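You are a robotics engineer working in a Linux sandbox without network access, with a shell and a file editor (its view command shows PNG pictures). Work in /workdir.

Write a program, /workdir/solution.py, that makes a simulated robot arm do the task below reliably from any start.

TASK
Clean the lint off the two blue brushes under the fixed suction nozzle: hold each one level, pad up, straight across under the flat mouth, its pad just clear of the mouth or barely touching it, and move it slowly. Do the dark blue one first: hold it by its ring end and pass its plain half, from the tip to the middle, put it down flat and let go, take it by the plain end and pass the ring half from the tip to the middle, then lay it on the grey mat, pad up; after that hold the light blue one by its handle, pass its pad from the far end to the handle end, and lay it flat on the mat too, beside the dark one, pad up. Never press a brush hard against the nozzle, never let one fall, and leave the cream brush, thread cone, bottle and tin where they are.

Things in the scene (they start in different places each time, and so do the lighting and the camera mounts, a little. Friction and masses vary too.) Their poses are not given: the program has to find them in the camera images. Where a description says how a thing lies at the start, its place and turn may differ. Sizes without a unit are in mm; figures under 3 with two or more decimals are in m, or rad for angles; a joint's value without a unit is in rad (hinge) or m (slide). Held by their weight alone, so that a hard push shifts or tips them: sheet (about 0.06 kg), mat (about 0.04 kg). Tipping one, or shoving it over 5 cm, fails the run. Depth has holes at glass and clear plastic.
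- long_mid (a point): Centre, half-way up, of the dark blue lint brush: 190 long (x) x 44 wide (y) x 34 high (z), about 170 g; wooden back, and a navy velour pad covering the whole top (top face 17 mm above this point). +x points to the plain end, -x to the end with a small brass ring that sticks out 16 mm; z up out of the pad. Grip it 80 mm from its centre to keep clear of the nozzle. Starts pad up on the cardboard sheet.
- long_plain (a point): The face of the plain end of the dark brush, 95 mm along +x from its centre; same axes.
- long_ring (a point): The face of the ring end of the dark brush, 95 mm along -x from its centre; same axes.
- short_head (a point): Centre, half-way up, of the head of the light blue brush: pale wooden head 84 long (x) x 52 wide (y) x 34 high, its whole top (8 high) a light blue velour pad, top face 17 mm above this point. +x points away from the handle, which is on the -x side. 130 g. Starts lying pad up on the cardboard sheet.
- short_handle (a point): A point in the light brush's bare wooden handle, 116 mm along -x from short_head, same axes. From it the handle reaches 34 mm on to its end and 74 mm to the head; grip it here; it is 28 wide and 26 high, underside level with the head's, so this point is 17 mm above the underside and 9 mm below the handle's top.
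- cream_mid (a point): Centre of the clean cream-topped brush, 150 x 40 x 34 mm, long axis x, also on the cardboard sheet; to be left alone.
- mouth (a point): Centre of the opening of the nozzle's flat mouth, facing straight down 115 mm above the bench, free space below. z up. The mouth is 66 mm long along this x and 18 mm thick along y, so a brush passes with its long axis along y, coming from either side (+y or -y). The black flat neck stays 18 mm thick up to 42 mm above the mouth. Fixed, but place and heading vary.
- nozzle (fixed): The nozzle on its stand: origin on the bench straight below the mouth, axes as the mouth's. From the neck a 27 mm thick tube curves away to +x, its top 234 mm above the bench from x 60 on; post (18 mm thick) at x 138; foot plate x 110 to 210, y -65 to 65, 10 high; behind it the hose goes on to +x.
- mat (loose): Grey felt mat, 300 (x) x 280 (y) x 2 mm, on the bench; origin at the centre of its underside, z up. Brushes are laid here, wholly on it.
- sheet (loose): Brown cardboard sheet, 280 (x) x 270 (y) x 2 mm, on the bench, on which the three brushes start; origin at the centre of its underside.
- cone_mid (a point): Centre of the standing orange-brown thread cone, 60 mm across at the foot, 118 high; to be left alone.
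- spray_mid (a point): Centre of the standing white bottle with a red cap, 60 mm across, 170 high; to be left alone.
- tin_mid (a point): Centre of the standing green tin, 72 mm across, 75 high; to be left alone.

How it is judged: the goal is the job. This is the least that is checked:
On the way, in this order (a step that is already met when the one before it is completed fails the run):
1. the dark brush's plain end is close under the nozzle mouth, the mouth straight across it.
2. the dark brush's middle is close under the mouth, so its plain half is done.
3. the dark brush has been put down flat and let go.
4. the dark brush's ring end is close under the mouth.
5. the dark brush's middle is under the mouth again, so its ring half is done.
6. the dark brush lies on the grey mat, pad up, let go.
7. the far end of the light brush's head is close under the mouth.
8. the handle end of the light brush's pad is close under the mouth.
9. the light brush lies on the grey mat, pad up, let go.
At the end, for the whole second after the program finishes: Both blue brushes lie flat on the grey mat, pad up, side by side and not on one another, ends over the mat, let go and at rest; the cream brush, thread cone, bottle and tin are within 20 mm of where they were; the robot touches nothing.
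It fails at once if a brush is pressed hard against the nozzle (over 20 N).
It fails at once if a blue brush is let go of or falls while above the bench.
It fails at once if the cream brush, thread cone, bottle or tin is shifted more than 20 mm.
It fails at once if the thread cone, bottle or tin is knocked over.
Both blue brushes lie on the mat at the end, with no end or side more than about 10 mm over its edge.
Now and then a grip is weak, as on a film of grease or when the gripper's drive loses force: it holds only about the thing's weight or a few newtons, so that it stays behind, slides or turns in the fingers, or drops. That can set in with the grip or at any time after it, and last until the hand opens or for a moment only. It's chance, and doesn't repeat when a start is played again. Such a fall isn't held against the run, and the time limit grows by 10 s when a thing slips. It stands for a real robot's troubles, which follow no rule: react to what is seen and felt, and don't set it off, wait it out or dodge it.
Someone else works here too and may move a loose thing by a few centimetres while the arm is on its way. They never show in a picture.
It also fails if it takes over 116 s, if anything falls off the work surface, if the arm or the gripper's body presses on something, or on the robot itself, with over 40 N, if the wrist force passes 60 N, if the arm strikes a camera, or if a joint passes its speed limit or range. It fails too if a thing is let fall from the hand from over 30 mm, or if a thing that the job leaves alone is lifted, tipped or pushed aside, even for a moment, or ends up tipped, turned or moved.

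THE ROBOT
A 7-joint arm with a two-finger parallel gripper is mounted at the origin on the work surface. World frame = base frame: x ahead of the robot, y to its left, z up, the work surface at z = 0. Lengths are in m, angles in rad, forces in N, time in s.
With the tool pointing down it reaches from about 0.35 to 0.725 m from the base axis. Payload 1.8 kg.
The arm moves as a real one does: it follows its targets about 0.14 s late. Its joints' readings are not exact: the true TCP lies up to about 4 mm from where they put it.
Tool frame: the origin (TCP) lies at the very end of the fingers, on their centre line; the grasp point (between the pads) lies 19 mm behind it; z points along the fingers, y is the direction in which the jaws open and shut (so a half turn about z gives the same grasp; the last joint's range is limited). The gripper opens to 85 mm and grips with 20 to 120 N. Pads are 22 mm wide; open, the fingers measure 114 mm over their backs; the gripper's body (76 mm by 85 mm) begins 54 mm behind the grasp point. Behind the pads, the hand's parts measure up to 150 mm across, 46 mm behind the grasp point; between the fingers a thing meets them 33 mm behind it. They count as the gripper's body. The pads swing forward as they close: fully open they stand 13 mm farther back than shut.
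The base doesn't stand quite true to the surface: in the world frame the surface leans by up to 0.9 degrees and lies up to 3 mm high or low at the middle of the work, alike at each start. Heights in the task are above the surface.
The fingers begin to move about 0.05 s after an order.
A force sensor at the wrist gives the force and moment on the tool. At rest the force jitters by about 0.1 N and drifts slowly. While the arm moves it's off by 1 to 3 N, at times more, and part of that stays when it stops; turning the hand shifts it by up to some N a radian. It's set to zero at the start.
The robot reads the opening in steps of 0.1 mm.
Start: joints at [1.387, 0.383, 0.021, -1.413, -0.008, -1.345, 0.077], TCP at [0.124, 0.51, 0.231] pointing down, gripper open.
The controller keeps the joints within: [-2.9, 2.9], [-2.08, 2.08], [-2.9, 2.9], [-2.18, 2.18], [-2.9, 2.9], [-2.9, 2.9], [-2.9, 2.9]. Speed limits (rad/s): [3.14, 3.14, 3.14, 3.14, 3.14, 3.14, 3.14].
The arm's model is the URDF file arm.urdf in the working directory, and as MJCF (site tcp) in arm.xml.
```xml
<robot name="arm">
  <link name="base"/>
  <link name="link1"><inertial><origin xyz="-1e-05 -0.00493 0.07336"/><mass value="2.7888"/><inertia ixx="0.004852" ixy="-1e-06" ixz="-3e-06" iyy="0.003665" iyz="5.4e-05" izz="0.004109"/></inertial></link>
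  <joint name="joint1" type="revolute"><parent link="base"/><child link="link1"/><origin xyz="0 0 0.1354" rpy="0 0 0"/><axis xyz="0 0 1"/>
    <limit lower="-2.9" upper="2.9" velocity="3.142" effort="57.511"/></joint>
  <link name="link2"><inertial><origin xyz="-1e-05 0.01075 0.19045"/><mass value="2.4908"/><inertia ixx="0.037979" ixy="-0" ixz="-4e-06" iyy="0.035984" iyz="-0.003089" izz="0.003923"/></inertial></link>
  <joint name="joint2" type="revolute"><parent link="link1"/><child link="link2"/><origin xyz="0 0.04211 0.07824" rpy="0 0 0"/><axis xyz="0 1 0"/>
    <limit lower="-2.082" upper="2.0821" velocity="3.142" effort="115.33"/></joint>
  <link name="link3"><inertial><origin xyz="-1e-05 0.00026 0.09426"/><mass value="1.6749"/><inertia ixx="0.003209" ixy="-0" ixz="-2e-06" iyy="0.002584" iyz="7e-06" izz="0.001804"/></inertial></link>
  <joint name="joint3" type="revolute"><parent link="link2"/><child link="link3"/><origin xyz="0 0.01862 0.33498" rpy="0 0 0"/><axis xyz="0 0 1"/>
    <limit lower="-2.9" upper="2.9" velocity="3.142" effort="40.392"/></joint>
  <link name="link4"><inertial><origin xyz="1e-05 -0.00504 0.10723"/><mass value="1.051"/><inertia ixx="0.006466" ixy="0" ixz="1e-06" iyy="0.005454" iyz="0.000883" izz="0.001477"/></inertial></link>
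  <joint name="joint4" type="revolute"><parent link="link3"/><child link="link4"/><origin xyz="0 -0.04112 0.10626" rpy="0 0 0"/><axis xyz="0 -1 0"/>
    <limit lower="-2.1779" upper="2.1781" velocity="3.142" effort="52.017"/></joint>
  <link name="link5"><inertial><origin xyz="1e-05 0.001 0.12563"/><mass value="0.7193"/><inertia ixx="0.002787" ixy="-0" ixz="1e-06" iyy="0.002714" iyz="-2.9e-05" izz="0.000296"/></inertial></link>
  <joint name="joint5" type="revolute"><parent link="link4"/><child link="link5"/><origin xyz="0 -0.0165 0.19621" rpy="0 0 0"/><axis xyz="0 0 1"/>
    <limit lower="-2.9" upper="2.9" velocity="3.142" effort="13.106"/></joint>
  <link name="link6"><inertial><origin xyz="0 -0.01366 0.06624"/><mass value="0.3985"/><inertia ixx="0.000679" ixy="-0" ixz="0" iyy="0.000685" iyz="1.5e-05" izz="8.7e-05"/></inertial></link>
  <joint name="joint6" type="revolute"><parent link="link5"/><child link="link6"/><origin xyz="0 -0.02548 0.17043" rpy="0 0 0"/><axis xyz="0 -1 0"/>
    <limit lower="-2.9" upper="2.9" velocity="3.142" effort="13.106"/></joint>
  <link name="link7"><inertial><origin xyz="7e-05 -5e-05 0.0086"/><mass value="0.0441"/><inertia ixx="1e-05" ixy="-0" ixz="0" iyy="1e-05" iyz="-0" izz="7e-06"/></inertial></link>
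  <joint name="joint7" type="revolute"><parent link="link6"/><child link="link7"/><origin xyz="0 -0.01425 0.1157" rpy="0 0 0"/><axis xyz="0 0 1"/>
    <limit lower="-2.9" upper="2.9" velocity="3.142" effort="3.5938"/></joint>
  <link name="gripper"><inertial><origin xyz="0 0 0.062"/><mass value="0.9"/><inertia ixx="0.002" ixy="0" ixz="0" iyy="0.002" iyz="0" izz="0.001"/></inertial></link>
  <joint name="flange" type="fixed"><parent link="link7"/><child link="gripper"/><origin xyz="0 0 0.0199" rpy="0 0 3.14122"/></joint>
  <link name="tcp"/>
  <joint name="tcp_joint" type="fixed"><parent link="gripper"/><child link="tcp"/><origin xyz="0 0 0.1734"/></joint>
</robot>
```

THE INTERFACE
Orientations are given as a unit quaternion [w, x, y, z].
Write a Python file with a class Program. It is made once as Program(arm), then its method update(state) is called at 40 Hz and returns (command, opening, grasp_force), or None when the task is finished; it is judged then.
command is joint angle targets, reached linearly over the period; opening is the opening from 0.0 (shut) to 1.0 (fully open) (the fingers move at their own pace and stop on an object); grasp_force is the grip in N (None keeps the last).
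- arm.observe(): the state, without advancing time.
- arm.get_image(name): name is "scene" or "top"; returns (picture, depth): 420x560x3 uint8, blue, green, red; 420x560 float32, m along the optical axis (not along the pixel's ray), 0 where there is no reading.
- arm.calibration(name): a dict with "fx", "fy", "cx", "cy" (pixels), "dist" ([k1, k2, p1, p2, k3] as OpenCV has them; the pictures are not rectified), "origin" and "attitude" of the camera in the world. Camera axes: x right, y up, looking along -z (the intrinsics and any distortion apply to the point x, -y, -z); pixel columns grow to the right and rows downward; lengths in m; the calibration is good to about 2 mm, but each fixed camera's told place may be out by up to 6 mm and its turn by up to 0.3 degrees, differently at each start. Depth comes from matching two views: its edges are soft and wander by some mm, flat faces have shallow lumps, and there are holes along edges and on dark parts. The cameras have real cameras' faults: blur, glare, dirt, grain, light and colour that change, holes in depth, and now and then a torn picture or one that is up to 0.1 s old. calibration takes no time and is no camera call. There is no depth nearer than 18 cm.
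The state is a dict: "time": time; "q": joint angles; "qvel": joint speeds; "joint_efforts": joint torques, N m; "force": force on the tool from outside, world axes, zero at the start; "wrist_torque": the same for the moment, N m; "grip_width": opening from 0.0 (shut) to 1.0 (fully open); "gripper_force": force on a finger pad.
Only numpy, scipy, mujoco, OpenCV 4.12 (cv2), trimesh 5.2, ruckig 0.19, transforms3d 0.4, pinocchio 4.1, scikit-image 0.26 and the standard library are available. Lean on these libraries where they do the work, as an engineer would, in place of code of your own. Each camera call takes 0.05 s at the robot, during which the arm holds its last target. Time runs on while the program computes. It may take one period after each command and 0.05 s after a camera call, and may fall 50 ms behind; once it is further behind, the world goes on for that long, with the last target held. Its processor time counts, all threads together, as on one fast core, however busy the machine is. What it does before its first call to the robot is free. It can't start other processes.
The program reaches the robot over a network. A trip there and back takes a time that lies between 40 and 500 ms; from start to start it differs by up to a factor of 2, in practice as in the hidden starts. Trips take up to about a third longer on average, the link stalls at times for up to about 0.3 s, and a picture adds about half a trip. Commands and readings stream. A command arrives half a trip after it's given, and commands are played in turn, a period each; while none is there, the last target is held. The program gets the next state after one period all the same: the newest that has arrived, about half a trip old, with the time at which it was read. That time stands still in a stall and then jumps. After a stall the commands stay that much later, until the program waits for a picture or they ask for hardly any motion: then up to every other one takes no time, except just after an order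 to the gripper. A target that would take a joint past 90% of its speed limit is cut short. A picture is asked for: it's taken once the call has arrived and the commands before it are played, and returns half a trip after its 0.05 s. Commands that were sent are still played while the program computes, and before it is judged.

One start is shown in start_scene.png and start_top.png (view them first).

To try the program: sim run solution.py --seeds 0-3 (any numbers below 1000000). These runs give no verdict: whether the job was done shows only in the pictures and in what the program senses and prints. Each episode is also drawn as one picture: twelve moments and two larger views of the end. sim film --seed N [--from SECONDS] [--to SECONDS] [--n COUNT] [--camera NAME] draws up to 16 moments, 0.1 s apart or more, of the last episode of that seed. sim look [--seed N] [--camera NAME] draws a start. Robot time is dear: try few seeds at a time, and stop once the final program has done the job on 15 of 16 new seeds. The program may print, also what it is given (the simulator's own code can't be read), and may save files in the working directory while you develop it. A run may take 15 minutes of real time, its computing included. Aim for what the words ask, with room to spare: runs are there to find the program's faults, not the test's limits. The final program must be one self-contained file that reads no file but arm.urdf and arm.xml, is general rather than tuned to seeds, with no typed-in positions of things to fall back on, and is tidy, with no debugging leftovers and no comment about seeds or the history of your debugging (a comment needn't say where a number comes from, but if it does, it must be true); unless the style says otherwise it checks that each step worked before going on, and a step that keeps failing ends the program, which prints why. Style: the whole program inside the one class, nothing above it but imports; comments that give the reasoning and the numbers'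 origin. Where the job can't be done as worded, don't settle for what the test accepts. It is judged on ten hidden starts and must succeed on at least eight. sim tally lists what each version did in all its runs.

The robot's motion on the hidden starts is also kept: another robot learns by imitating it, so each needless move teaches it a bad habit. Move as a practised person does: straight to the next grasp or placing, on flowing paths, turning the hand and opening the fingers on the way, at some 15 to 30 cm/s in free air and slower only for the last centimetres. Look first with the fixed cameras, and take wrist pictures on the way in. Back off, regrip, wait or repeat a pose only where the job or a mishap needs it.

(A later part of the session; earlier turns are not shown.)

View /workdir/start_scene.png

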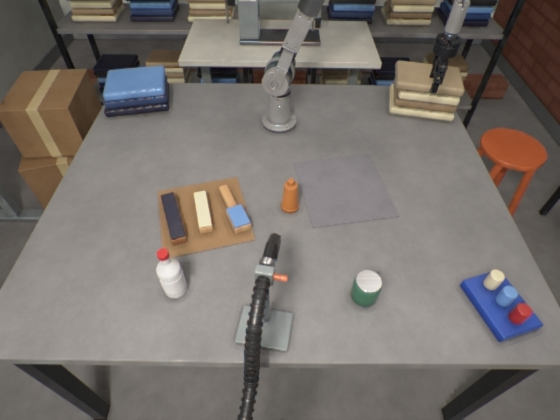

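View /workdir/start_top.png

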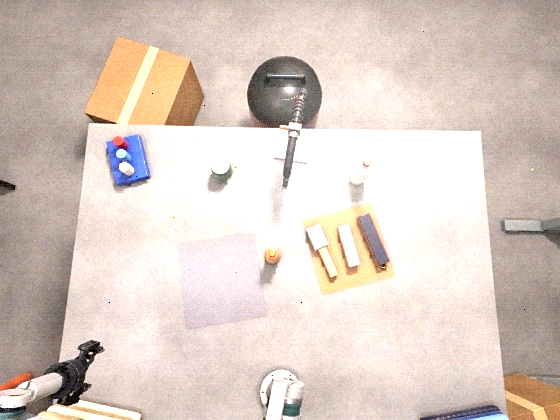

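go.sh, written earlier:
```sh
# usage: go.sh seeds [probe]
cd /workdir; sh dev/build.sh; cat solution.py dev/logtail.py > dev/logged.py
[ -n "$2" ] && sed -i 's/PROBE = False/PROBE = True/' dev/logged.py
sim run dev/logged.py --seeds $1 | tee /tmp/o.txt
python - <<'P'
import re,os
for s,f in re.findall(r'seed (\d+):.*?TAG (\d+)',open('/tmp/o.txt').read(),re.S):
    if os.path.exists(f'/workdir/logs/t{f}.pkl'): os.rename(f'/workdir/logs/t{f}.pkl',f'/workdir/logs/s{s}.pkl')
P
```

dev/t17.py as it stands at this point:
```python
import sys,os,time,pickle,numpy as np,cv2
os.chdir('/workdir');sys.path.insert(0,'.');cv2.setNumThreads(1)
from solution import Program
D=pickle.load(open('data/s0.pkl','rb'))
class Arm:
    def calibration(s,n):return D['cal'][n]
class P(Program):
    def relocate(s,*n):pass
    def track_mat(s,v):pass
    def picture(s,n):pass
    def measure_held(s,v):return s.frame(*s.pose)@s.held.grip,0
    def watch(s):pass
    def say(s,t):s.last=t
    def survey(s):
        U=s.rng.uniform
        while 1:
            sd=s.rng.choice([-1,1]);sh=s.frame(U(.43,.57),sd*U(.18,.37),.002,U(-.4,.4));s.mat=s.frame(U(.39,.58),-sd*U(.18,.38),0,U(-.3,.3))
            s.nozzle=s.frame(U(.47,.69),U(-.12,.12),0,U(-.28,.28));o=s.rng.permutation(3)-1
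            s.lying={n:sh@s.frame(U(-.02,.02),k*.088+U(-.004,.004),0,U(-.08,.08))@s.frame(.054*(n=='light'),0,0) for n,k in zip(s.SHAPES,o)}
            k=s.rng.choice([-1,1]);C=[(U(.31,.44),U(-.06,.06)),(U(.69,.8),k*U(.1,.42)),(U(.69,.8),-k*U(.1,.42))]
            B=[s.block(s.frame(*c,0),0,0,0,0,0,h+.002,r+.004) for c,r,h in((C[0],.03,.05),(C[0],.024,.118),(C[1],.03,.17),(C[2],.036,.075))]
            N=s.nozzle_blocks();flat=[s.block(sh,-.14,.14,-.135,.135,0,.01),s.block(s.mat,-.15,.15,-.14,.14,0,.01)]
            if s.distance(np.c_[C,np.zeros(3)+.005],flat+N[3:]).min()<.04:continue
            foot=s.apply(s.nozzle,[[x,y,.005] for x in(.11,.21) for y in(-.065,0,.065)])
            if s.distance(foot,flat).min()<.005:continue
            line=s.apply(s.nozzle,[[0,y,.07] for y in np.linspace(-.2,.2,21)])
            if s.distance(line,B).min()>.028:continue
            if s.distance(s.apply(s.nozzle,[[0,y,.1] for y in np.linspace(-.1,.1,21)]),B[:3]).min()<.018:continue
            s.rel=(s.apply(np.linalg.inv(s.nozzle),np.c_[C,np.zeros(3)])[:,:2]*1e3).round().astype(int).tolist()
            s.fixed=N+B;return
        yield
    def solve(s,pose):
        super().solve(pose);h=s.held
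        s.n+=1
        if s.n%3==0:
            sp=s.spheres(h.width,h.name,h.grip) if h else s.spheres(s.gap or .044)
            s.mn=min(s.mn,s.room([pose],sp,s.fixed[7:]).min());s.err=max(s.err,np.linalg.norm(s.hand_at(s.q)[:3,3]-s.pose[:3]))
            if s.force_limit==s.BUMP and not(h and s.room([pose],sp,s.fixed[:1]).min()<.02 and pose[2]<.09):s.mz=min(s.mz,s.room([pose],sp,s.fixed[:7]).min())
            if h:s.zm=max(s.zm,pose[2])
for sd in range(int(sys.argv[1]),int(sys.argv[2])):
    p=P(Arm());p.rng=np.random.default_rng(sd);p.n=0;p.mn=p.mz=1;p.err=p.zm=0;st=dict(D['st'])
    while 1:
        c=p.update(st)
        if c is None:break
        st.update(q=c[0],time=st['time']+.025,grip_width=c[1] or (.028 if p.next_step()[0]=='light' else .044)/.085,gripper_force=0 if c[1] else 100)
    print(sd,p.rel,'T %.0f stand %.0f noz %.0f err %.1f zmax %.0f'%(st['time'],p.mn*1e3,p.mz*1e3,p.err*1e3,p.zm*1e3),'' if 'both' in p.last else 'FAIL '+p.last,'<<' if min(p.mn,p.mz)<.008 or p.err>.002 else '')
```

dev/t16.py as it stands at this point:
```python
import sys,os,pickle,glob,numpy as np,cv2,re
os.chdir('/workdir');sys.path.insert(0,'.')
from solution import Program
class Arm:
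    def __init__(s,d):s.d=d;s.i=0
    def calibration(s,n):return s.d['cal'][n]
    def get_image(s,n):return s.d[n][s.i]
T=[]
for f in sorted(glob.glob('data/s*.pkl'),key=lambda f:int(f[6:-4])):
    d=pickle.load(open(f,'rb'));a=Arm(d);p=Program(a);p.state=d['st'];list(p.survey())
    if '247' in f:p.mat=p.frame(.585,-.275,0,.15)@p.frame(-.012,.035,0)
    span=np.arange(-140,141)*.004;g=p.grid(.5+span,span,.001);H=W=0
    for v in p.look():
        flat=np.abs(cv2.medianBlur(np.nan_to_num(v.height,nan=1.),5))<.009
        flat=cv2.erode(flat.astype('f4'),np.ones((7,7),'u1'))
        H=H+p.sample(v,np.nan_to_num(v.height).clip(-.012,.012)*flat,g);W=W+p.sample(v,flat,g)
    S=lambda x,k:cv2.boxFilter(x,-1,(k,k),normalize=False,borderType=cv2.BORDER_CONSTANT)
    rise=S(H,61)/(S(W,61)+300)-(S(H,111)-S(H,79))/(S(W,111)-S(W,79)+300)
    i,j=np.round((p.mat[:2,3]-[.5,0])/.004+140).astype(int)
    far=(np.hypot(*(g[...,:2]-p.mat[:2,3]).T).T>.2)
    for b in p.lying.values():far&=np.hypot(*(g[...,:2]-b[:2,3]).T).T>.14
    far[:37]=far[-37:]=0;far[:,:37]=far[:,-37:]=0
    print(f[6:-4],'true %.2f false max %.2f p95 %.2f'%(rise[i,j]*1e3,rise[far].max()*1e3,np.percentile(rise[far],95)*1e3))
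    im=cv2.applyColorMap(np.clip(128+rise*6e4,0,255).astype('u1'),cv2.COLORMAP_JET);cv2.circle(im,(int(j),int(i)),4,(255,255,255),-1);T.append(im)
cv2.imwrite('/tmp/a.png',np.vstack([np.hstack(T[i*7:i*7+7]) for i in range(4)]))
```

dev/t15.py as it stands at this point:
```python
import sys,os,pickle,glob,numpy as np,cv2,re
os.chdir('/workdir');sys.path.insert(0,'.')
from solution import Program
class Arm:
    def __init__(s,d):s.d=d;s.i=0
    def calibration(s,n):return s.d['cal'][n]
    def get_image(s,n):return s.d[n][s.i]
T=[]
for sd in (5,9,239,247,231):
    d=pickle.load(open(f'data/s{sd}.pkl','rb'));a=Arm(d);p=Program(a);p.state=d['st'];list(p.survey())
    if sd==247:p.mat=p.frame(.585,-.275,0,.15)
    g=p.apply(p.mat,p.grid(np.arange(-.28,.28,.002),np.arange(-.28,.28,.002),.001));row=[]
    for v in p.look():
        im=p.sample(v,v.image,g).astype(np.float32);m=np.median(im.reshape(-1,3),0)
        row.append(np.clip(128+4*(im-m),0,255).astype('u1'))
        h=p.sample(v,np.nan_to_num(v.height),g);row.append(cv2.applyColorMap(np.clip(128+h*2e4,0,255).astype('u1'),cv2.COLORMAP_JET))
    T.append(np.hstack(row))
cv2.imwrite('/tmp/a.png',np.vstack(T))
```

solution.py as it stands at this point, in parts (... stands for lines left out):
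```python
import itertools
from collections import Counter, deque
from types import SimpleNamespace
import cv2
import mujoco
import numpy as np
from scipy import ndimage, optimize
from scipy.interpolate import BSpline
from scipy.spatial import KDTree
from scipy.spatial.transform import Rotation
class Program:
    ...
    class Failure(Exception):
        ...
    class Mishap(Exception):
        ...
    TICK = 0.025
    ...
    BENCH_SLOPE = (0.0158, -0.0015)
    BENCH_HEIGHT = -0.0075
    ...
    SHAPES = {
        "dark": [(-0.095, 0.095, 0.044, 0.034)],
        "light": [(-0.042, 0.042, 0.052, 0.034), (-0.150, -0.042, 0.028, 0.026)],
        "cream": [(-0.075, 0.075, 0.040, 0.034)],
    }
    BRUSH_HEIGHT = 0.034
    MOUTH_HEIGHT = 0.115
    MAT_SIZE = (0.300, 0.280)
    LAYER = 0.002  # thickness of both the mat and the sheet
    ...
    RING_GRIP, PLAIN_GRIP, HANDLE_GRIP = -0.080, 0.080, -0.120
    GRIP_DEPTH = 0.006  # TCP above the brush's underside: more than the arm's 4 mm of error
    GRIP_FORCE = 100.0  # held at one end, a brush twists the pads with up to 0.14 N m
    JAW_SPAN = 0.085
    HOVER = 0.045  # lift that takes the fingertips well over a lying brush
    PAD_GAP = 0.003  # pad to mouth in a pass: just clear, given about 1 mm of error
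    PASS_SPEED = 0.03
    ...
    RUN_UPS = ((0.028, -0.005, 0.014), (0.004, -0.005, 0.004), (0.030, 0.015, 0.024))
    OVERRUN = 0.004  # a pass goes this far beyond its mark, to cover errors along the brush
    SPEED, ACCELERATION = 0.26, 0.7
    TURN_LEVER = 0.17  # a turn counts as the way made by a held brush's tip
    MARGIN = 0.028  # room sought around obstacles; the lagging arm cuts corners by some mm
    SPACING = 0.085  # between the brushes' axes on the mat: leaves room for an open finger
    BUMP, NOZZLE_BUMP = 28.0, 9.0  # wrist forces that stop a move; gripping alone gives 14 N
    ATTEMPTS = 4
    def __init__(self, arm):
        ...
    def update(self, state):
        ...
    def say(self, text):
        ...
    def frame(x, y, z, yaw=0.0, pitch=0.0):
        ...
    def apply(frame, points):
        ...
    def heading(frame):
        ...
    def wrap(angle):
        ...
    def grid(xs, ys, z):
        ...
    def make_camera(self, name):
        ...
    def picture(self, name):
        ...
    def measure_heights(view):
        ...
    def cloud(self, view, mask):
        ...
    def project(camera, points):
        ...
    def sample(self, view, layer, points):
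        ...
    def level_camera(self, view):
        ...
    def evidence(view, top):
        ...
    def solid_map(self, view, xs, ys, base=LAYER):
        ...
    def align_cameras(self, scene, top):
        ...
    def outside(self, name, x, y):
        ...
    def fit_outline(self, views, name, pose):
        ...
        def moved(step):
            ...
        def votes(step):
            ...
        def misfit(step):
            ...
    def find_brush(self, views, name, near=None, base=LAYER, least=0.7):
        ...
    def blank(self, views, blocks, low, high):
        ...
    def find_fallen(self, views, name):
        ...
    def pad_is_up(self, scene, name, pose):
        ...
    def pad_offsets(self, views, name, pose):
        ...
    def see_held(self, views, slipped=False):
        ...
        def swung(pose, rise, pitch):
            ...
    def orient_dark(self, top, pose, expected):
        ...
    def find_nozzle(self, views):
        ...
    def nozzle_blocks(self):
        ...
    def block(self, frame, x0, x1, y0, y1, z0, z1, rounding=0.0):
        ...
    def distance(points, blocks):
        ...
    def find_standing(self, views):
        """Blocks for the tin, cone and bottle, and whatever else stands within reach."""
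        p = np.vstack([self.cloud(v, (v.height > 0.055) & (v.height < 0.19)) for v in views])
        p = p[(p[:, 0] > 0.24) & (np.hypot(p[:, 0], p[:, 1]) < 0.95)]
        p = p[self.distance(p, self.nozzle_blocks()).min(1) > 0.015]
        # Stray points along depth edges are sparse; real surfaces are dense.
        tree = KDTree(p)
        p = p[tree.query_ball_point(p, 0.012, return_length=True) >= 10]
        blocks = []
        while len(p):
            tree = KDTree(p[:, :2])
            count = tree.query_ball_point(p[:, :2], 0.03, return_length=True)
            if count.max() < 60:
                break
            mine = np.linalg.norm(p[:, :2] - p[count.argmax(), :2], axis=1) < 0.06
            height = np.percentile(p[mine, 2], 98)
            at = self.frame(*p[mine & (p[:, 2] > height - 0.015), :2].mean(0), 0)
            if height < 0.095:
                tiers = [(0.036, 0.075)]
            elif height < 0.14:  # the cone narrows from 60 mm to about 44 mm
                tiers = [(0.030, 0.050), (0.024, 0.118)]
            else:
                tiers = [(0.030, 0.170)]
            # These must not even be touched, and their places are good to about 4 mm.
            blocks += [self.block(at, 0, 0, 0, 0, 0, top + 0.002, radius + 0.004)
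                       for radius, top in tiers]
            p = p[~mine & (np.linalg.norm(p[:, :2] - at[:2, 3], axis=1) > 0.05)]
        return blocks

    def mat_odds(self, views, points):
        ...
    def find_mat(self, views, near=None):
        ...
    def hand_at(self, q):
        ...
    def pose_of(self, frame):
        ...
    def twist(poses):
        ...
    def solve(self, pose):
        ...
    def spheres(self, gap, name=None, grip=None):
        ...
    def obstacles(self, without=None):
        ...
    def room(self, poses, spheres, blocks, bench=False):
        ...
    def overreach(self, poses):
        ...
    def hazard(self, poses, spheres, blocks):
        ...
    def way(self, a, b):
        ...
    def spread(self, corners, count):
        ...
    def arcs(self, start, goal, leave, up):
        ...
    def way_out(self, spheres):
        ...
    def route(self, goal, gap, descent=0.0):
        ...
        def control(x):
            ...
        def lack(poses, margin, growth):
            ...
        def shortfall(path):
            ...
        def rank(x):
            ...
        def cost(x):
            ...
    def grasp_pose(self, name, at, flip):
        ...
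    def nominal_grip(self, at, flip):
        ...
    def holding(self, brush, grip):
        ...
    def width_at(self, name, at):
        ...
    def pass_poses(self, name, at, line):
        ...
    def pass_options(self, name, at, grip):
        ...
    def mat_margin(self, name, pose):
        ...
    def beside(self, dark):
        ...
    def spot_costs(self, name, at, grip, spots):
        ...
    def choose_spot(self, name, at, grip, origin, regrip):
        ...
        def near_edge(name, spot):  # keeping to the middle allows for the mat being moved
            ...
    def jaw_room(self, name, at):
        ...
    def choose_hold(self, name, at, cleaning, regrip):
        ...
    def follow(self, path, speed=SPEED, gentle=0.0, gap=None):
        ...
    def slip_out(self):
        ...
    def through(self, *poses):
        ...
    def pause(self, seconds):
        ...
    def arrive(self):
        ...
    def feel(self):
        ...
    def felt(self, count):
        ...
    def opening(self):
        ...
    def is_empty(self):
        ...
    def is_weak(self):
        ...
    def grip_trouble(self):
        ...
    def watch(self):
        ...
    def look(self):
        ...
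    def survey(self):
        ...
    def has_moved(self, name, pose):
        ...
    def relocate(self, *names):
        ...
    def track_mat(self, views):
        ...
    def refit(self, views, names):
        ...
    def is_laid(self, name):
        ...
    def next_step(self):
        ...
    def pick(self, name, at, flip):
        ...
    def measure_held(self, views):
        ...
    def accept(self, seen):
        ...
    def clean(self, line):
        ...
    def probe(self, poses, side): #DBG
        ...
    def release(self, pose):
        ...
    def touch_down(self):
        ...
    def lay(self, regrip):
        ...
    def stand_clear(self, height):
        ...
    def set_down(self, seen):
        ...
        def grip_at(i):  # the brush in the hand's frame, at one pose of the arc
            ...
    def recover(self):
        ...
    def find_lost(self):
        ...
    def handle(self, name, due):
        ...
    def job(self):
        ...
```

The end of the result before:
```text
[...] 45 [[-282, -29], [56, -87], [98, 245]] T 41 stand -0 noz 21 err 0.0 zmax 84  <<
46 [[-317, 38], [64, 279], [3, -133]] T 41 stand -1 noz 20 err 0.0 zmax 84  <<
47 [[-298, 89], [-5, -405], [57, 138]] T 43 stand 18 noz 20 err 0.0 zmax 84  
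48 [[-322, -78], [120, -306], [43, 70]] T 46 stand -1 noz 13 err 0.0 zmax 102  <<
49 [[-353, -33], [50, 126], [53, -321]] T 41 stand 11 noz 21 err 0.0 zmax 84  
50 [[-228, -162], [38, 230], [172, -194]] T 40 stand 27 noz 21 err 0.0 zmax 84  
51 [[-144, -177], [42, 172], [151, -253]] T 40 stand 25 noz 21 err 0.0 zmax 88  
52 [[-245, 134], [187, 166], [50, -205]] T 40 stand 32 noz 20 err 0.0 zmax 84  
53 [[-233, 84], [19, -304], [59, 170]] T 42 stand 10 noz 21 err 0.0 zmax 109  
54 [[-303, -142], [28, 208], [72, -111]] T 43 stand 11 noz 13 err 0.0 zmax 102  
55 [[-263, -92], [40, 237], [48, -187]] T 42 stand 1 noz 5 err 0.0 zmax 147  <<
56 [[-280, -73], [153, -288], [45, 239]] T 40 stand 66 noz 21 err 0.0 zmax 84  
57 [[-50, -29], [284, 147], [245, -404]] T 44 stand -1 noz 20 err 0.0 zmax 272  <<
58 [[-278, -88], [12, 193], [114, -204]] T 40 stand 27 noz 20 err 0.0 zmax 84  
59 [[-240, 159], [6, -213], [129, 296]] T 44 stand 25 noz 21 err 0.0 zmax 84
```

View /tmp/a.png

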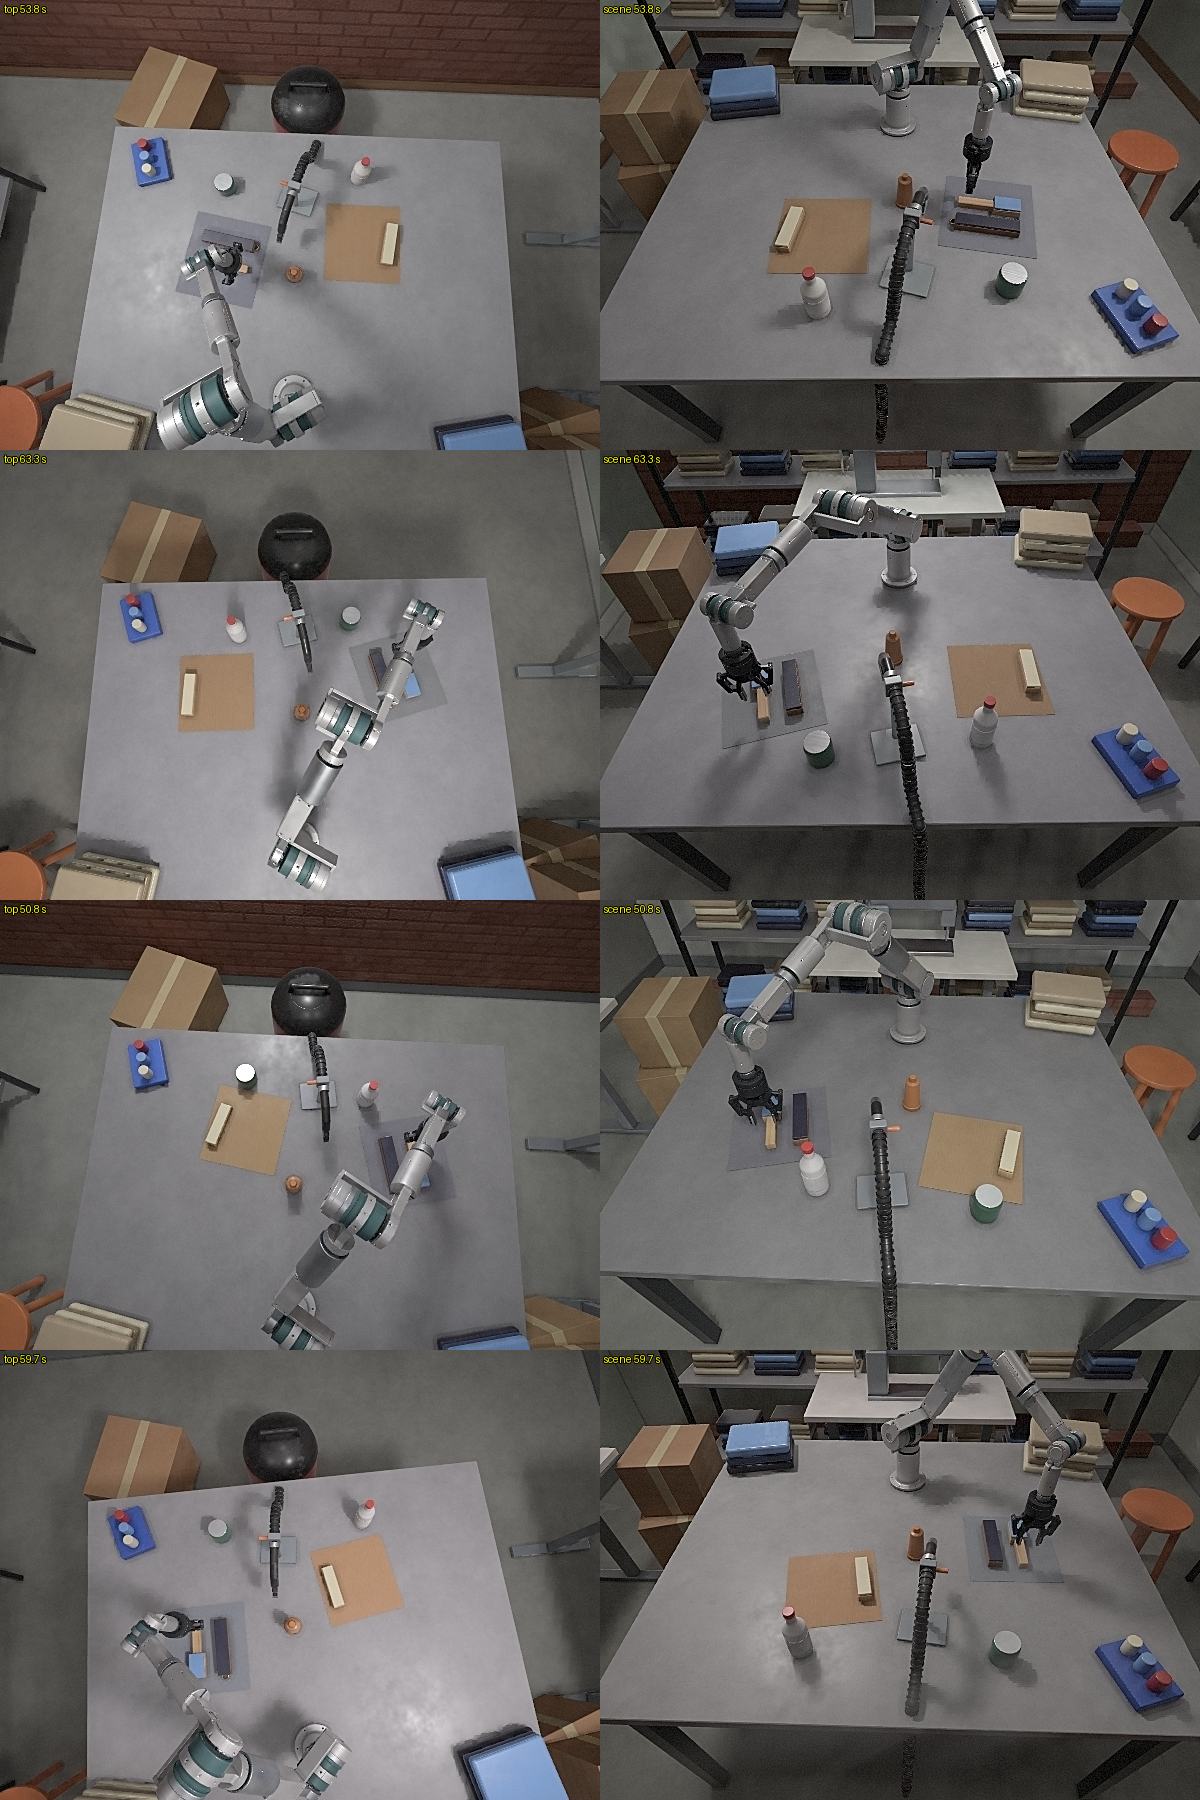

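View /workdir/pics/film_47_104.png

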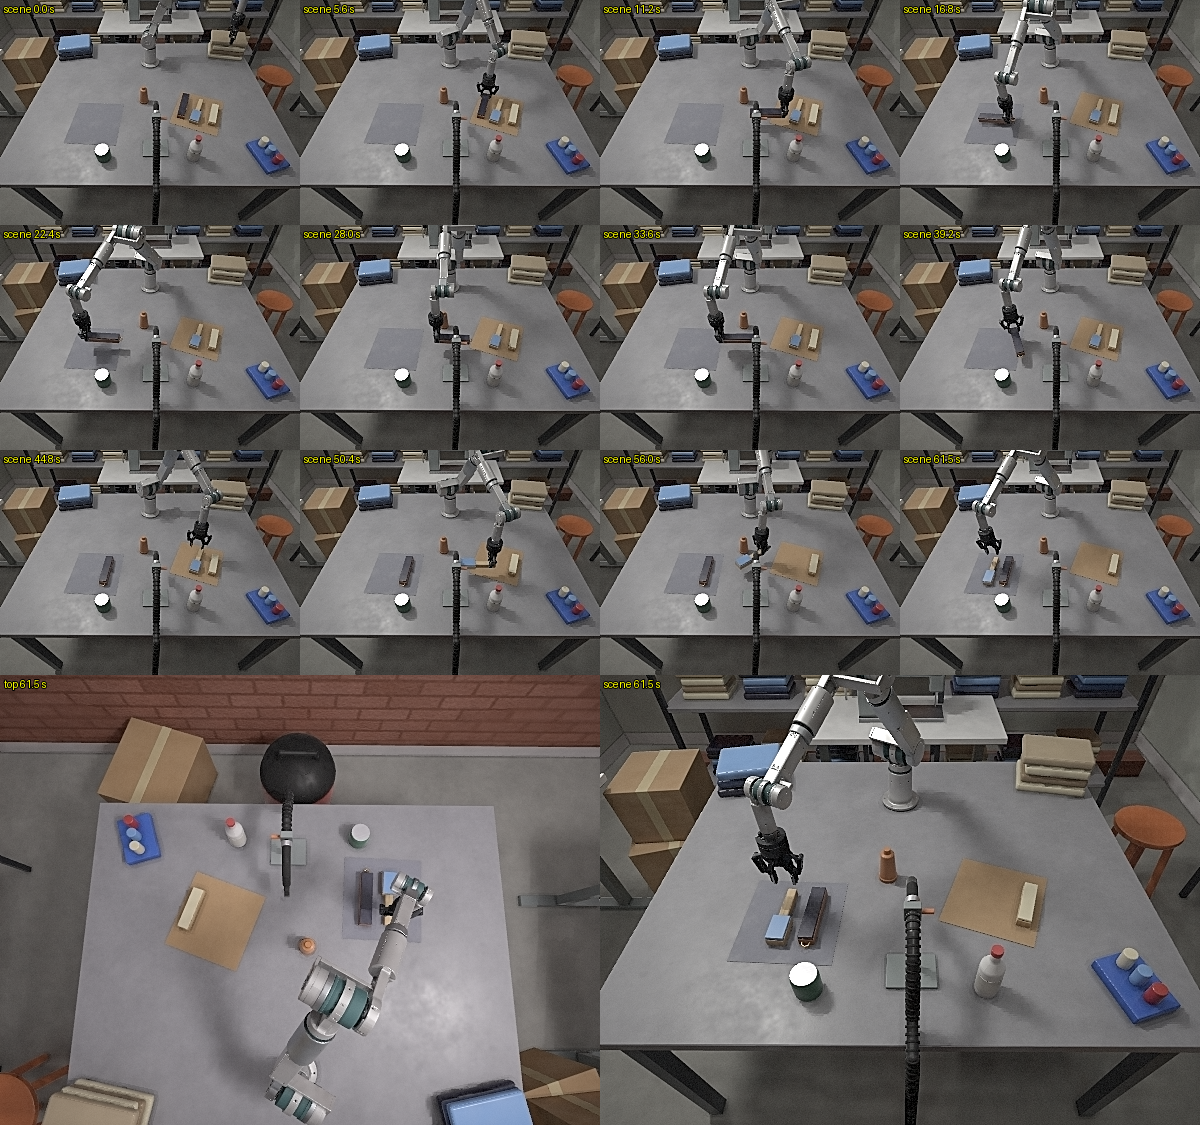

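```bash
cd /workdir; python - <<'P'
s=open('dev/t17.py').read()
s=s.replace("            s.mn=min(s.mn,","""            r=s.room([pose],sp,s.fixed[7:])[0]
            if r.min()<s.mn:s.wh=(s.last[:60],s.force_limit,(s.apply(np.linalg.inv(s.nozzle),pose[:3])*1e3).round().tolist(),(sp[r.argmin()]*1e3).round().tolist())
            s.mn=min(s.mn,""").replace("p.n=0;","p.n=0;p.last='';").replace("'<<' if","p.wh if").replace("range(int(sys.argv[1]),int(sys.argv[2]))","map(int,sys.argv[1:])")
open('dev/t18.py','w').write(s)
P
(python dev/t18.py 21 4 46 & python dev/t18.py 18 5 55 & python dev/t18.py 45 57 0 & python dev/t18.py 25 3 7; wait)
cd dev; sh go.sh 104-105 | grep -v -e TAG -e drawn -e passed -e printed
```

```text
25 [[-357, 23], [55, 91], [70, -162]] T 40 stand -0 noz 5 err 0.0 zmax 101  ('light -0.12 flip 0 (-1, (0.028, -0.005, 0.014), -0.005) [0.0', 9.0, [-5.0, -74.0, 84.0], [150.0, -9.0, 11.0, 19.0])
3 [[-50, -93], [144, 368], [309, -246]] T 43 stand 2 noz 21 err 0.0 zmax 152  ('light -0.12 flip 0 (1, (0.028, -0.005, 0.014), 0.005) [0.013', 9.0, [5.0, 74.0, 84.0], [150.0, -9.0, 11.0, 19.0])
7 [[-272, -46], [30, 164], [158, -346]] T 43 stand 8 noz 20 err 0.0 zmax 84  ('light -0.065 flip 0 None [0.007 0.042]', 28.0, [-273.0, 56.0, 50.0], [0.0, -48.0, 68.0, 19.0])
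45 [[-282, -29], [56, -87], [98, 245]] T 41 stand -0 noz 21 err 0.0 zmax 84  ('light -0.12 flip 0 (1, (0.028, -0.005, 0.014), -0.005) [0.01', 9.0, [-5.0, 74.0, 84.0], [150.0, 9.0, 11.0, 19.0])
57 [[-50, -29], [284, 147], [245, -404]] T 44 stand -1 noz 20 err 0.0 zmax 272  ('light -0.12 flip 0 (1, (0.028, -0.005, 0.014), 0.005) [0.013', 9.0, [5.0, 121.0, 84.0], [150.0, -9.0, 11.0, 19.0])
0 [[-51, 15], [298, -229], [242, 474]] T 45 stand -0 noz 20 err 0.0 zmax 123  ('light -0.12 flip 0 (-1, (0.028, -0.005, 0.014), 0.005) [0.01', 9.0, [5.0, -135.0, 84.0], [150.0, 9.0, 11.0, 19.0])
18 [[-278, -108], [78, -224], [52, 83]] T 46 stand -3 noz 5 err 0.0 zmax 127  ("passed the light brush, held -120 mm from its pad's middle", 28.0, [-6.0, -86.0, 76.0], [150.0, -9.0, 11.0, 19.0])
5 [[-263, 21], [76, -217], [19, 152]] T 43 stand -1 noz 5 err 0.0 zmax 133  ('dark -0.08 flip 0 (1, (0.03, 0.015, 0.024), 0.0) [0.013 0.07', 9.0, [-0.0, 191.0, 84.0], [25.0, -5.0, 11.0, 19.0])
55 [[-263, -92], [40, 237], [48, -187]] T 42 stand 1 noz 5 err 0.0 zmax 147  ('dark 0.08 flip 0 (-1, (0.03, 0.015, 0.024), -0.005) [0.013 0', 9.0, [-5.0, -184.0, 84.0], [3.0, 5.0, 11.0, 19.0])
21 [[-195, -198], [90, -198], [-24, 175]] T 38 stand -3 noz 21 err 0.0 zmax 84  ('dark -0.08 flip 0 (-1, (0.004, -0.005, 0.004), -0.005) [0.01', 9.0, [-5.0, -179.0, 79.0], [0.0, -49.0, 68.0, 19.0])
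4 [[-328, -52], [88, -253], [50, 94]] T 38 stand -2 noz 21 err 0.0 zmax 84  ("passed the dark brush, held -80 mm from its pad's middle", 28.0, [-5.0, -86.0, 78.0], [163.0, -5.0, 11.0, 19.0])
46 [[-317, 38], [64, 279], [3, -133]] T 41 stand -1 noz 20 err 0.0 zmax 84  ("passed the dark brush, held +80 mm from its pad's middle", 28.0, [-0.0, 89.0, 76.0], [-181.0, 0.0, 11.0, 11.0])
seed 104: ran (52.38 s, 0.94 s of it while the program computed)
  peaks (forces smoothed over 0.04 s; joint_speed as a share of its limit): {'wrist_N': 10.48, 'joint_speed': 0.44}
       0.0 s  dark -0.08 flip 3 (1, (0.028, -0.005, 0.014), 0.0) [0.013 0.07 ]
       3.6 s  relocate dark [0.98 0.84] 1 [-0.  1.]
       7.9 s  held [-1.3 -1.3 -0.4] pitch 0.25 tip 0.8 0.98 [-0.3  0.2] [0.97 0.86]
      13.1 s  held [-3.9  0.4  1.1] pitch 0.12 tip 0.9 0.99 [0.1] [0.63]
      13.1 s  mat [ 582. -302.]
      17.0 s  release -0.0
      17.4 s  dark 0.08 flip 3 (-1, (0.028, -0.005, 0.014), 0.0) [0.013 0.07 ]
      19.1 s  relocate dark [0.96 0.73] 1 [-2. -0.]
      22.9 s  held [-0.4 -0.9 -1.2] pitch -0.49 tip 2.0 0.96 [-0.3  0.1] [0.96 0.72]
      28.1 s  held [2.9 1.7 2.2] pitch 0.85 tip 3.6 1.0 [0.1] [0.61]
      28.1 s  mat [ 582. -302.]
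      31.5 s  lower
      31.8 s  release -0.4
      32.2 s  light -0.12 flip 0 (1, (0.028, -0.005, 0.014), 0.0) [0.013 0.054]
      35.2 s  relocate light [0.96 0.8 ] 1 [-2. -0.]
      35.2 s  relocate dark [0.99 0.79] 1 [-4.  2.]
      39.3 s  held [-2.6 -0.7 -0.2] pitch 0.07 tip 0.2 0.91 [ 0.6 -0.6] [0.96 0.85]
      44.1 s  held [-1.8 -3.1 -0.6] pitch 0.81 tip 1.2 0.98 [0.1] [0.88]
      44.1 s  mat [ 582. -302.]
      48.5 s  release 0.1
      49.9 s  relocate dark [0.98 0.81] 1 [-4.  2.]
      49.9 s  relocate light [0.94 0.8 ] 1 [2. 5.]
      49.9 s  both brushes are cleaned and lie on the mat
    END moved [1, 0, 2, 2, 1] cream [-0.  0.  1.] margins {'dark': 55, 'light': 54}
seed 105: ran (69.7 s, 2.33 s of it while the program computed)
  peaks (forces smoothed over 0.04 s; joint_speed as a share of its limit): {'wrist_N': 12.22, 'joint_speed': 0.45}; upsets: ['mat was moved 29 mm at 20.0 s']
       0.0 s  dark -0.08 flip 0 (1, (0.028, -0.005, 0.014), -0.005) [0.01  0.064]
       4.4 s  relocate dark [0.98 0.82] 1 [ 2. -0.]
       9.4 s  held [ 2.4  0.1 -1.3] pitch 0.43 tip 2.0 0.95 [ 0.3 -0.4] [0.97 0.58]
      14.7 s  held [-3.5 -1.3  0.1] pitch 0.31 tip 0.4 0.94 [-0.1] [0.51]
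      14.7 s  mat [ 466. -316.]
      17.2 s  the dark brush has turned in the fingers
      18.0 s  seen [-2.7 -0.7  0.3] pitch -0.37 z 0.069 slid 0.0069 F 102
      21.8 s  lower
      22.5 s  lower
      23.2 s  release -0.5
      23.6 s  dark 0.08 flip 0 (1, (0.028, -0.005, 0.014), -0.005) [0.013 0.07 ]
      25.3 s  relocate dark [0.98 0.38] 1 [4. 1.]
      30.5 s  held [ 0.8  1.5 -1.7] pitch -0.54 tip 2.7 0.95 [ 0.2 -0.1] [0.97 0.74]
      35.9 s  held [3.  0.1 0.1] pitch 0.05 tip 0.2 0.96 [-0.2] [0.48]
      35.9 s  mat [ 487. -295.]
      38.2 s  the dark brush has turned in the fingers
      39.0 s  seen [ 0.7  0.6 -0.1] pitch 1.00 z 0.072 slid 0.0085 F 101
      42.2 s  lower
      43.0 s  release -0.1
      43.5 s  light -0.12 flip 3 (1, (0.028, -0.005, 0.014), -0.005) [0.013 0.054]
      47.0 s  relocate light [0.94 0.79] 1 [-2.  0.]
      47.0 s  relocate dark [0.98 0.77] 1 [2. 0.]
      52.4 s  held [ 2.7 -0.3 -1.5] pitch 0.11 tip 1.6 0.93 [ 0.2 -0.5] [0.97 0.84]
      57.5 s  held [-4.4 -1.9  0.3] pitch 0.02 tip 0.3 0.92 [-0.2] [0.24]
      57.5 s  mat [ 487. -295.]
      59.3 s  the light brush has turned in the fingers
      61.9 s  seen [-2.2  0.5  0. ] pitch 1.56 z 0.070 slid 0.0039 F 99
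      65.5 s  release 0.7
      66.8 s  relocate dark [0.97 0.75] 1 [2. 2.]
      66.8 s  relocate light [0.84 0.79] 1 [2. 2.]
      66.8 s  both brushes are cleaned and lie on the mat
    END moved [1, 2, 2, 28, 28, 1] cream [3. 0. 0.] margins {'dark': 45, 'light': 44}
2 run
```

```bash
cd /workdir; sim tally | tail -1; cat dev/t6.py; python - <<'P'
import pickle,glob,re,numpy as np
A=[];B=[]
for f in glob.glob('logs/s*.pkl'):
    d=pickle.load(open(f,'rb'));S=[t for _,t in d['S']]
    for a,b in zip(S,S[1:]):
        m=re.search(r'tip ([\d.]+)',a)
        if m:(B if b.startswith('mat') else A).append(float(m[1]))
print(sorted(A));print(sorted(B))
d=pickle.load(open('logs/s105.pkl','rb'));np.set_printoptions(precision=3,suppress=True);print(np.array(d['fixed'][7:]),d['nozzle'][:2,3])
P
```

```text
The program as it stands hasn't run.
from plot import *
from types import SimpleNamespace as NS
import time
def view(p,I):
    im,dp=I[2],I[3]
    if im.ndim<3:im=cv2.imdecode(im,1)
    if dp.dtype==np.uint16:dp=np.where(dp>0,dp/2e4,np.nan).astype('f4')
    v=NS(camera=p.cameras[I[1]],image=im,depth=dp);p.measure_heights(v);return v
if __name__=='__main__':
 for sd in sys.argv[1:]:
    d,p=load(sd);G={}
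    for I in d['I']:
        if I[5]:G.setdefault(I[0],[]).append(I)
    for k,Is in G.items():
        p.pose=Is[0][4];p.held=NS(**Is[0][5]);o=[]
        for V in([view(p,Is[0])],[view(p,I) for I in Is[-2:]]):
            t=time.time();s=p.see_held(V,len(V)>1)
            if s is None:o.append(None);continue
            e=np.linalg.solve(p.frame(*p.pose)@p.held.grip,s);o.append((np.round(e[:3,3]*1e3,1),round(np.degrees(-e[2,0]),1),round(time.time()-t,3)))
        print(sd,'%.1f'%d['L'][k-1][0]['time'],p.held.name,*o)
[0.1, 0.1, 0.2, 0.2, 0.3, 0.3, 0.3, 0.3, 0.5, 0.5, 0.6, 0.6, 0.7, 0.8, 0.8, 0.8, 0.8, 0.9, 0.9, 1.1, 1.2, 1.2, 1.4, 1.4, 1.4, 1.5, 1.5, 1.6, 1.6, 1.7, 1.7, 1.9, 1.9, 2.0, 2.0, 2.0, 2.1, 2.4, 2.5, 2.5, 2.7, 2.7, 2.9, 3.2, 3.2, 3.3, 3.3, 3.5, 3.6, 4.2, 4.6, 14.4, 14.5, 20.3, 21.0, 22.7, 23.0, 28.2, 29.6, 166.4, 175.9, 176.0, 184.7, 188.7]
[0.2, 0.2, 0.2, 0.2, 0.2, 0.3, 0.4, 0.4, 0.4, 0.4, 0.5, 0.5, 0.5, 0.7, 0.7, 0.7, 0.8, 0.9, 0.9, 0.9, 1.0, 1.0, 1.0, 1.0, 1.1, 1.2, 1.2, 1.2, 1.3, 1.3, 1.6, 1.9, 1.9, 1.9, 2.0, 2.0, 2.0, 2.2, 2.2, 2.3, 2.4, 2.4, 2.5, 2.6, 3.4, 3.6]
[[ 0.774  0.197  1.     0.     0.     0.     0.034  0.     0.172]
 [ 0.41   0.028  1.     0.     0.     0.     0.034  0.     0.052]
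 [ 0.41   0.028  1.     0.     0.     0.     0.028  0.     0.12 ]
 [ 0.692 -0.14   1.     0.     0.     0.     0.034  0.     0.052]
 [ 0.692 -0.14   1.     0.     0.     0.     0.028  0.     0.12 ]
 [ 0.752  0.562  1.     0.     0.     0.     0.04   0.     0.077]] [ 0.675 -0.115]
```

```bash
cd /workdir; sim tally | tail -2; cat > dev/t19.py <<'P'
import sys,os,pickle,glob,numpy as np,cv2,re
os.chdir('/workdir')
src=open('solution.py').read().replace("            if height < 0.095:","            self.P.append((np.percentile(p[mine,2],[50,75,85,98])*1e3).round().astype(int).tolist()+[int(mine.sum())]);self.Q.append(p[mine])\n            if height < 0.095:")
g={};exec(src,g);Program=g['Program']
class Arm:
    def __init__(s,d):s.d=d;s.i=0
    def calibration(s,n):return s.d['cal'][n]
    def get_image(s,n):return s.d[n][s.i]
R=[];T=[]
for f in sorted(glob.glob('data/s*.pkl'),key=lambda f:int(f[6:-4])):
    d=pickle.load(open(f,'rb'))
    for i in range(3 if '105' in f else 1):
        a=Arm(d);a.i=i;p=Program(a);p.P=[];p.Q=[];p.state=d['st'];list(p.survey());print(f[6:-4],sorted(p.P))
        if '105' in f:
            im=np.zeros((400,1200,3),'u1')
            for q in p.Q:
                for x,y,z in p.apply(np.linalg.inv(p.nozzle),q)*2e3:
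                    if abs(x)<200 and abs(y)<200:
                        for u,v in((x+200,400-z),(y+600,400-z),(x+1000,200-y)):cv2.circle(im,(int(u),int(v)),1,(255,255,255) if z>140 else (0,0,255),-1)
            T.append(im)
cv2.imwrite('/tmp/a.png',np.vstack(T))
P
python dev/t19.py; sim film --seed 105 --from 14 --to 20 --n 12 --camera scene
```

View /tmp/a.png

```text
version 9, dev/logged.py: 2 runs, on seeds 104-105; peak wrist force 12 N, highest fall 2 mm, largest shift of a thing to be left alone 64 mm
The program as it stands hasn't run.
0 [[72, 74, 76, 78, 816], [76, 80, 81, 84, 198], [94, 103, 108, 116, 315], [111, 127, 146, 170, 950]]
1 [[73, 75, 76, 80, 839], [76, 80, 81, 87, 221], [91, 102, 108, 117, 344], [112, 127, 142, 170, 941]]
2 [[73, 75, 76, 81, 797], [77, 81, 81, 84, 225], [94, 104, 108, 119, 322], [111, 128, 148, 172, 970]]
3 [[73, 75, 76, 80, 759], [76, 79, 81, 84, 225], [93, 103, 109, 119, 330], [112, 128, 145, 170, 903]]
4 [[73, 75, 76, 78, 824], [75, 80, 81, 86, 207], [92, 104, 109, 119, 346], [114, 130, 148, 172, 940]]
5 [[73, 75, 76, 78, 815], [75, 80, 81, 84, 218], [101, 107, 112, 118, 237], [114, 133, 158, 171, 994]]
6 [[73, 75, 76, 78, 870], [76, 80, 81, 84, 220], [94, 104, 108, 118, 372], [114, 131, 157, 171, 920]]
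7 [[73, 76, 77, 81, 865], [75, 80, 81, 87, 250], [96, 106, 110, 118, 389], [112, 129, 150, 170, 991]]
8 [[73, 75, 76, 81, 780], [78, 81, 82, 86, 213], [97, 106, 109, 116, 363], [113, 128, 148, 170, 999]]
9 [[73, 75, 76, 79, 847], [78, 81, 82, 87, 205], [92, 103, 108, 118, 345], [113, 130, 152, 172, 895]]
10 [[73, 75, 76, 79, 778], [76, 81, 82, 84, 204], [96, 106, 111, 120, 337], [114, 128, 148, 171, 950]]
11 [[74, 76, 77, 80, 750], [77, 81, 82, 88, 234], [95, 105, 108, 116, 333], [115, 129, 147, 169, 932]]
12 [[73, 75, 76, 79, 812], [76, 79, 81, 83, 243], [93, 103, 109, 117, 325], [115, 130, 148, 171, 976]]
13 [[73, 76, 77, 81, 816], [76, 80, 81, 85, 207], [94, 103, 107, 114, 323], [112, 129, 148, 171, 1048]]
14 [[73, 75, 76, 81, 797], [78, 81, 82, 88, 223], [95, 104, 108, 117, 333], [115, 131, 148, 171, 1017]]
15 [[72, 74, 75, 79, 737], [77, 80, 81, 86, 208], [95, 104, 109, 116, 341], [114, 132, 153, 170, 894]]
105 [[74, 79, 80, 84, 175], [75, 77, 79, 86, 230], [95, 104, 109, 117, 318], [113, 128, 147, 170, 951]]
105 [[75, 78, 80, 86, 231], [76, 80, 81, 83, 203], [95, 105, 110, 117, 334], [111, 126, 142, 171, 837]]
105 [[73, 79, 80, 82, 176], [74, 77, 79, 94, 251], [96, 104, 111, 118, 341], [113, 128, 144, 170, 919]]
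210 [[72, 74, 75, 77, 550], [75, 79, 80, 82, 252], [104, 111, 115, 122, 102], [112, 130, 150, 170, 987]]
214 [[73, 76, 77, 79, 625], [77, 81, 82, 85, 231], [95, 106, 110, 118, 324], [113, 132, 154, 171, 938]]
219 [[72, 75, 76, 80, 860], [76, 80, 81, 84, 221], [96, 105, 110, 120, 330], [111, 130, 153, 172, 941]]
223 [[74, 76, 77, 81, 812], [76, 80, 81, 83, 222], [93, 105, 110, 116, 351], [113, 129, 148, 171, 939]]
225 [[75, 77, 77, 79, 769], [75, 80, 81, 83, 186], [96, 106, 112, 119, 332], [110, 126, 140, 168, 877]]
228 [[72, 74, 75, 78, 874], [76, 79, 81, 86, 209], [94, 103, 109, 118, 316], [111, 127, 143, 169, 955]]
231 [[73, 75, 76, 79, 704], [76, 80, 81, 83, 200], [94, 103, 107, 117, 356], [114, 131, 147, 171, 1010]]
237 [[73, 75, 76, 82, 805], [75, 81, 82, 85, 201], [95, 104, 109, 119, 348], [113, 130, 152, 171, 970]]
239 [[72, 75, 75, 78, 624], [75, 80, 81, 84, 204], [94, 103, 106, 116, 360], [112, 130, 154, 169, 929]]
243 [[74, 76, 78, 80, 827], [77, 80, 82, 86, 253], [95, 103, 108, 117, 327], [113, 130, 149, 170, 956]]
247 [[72, 75, 76, 79, 780], [73, 79, 80, 82, 158], [95, 105, 110, 116, 346], [114, 134, 156, 171, 829]]
picture: /workdir/pics/part_2_105.png
```

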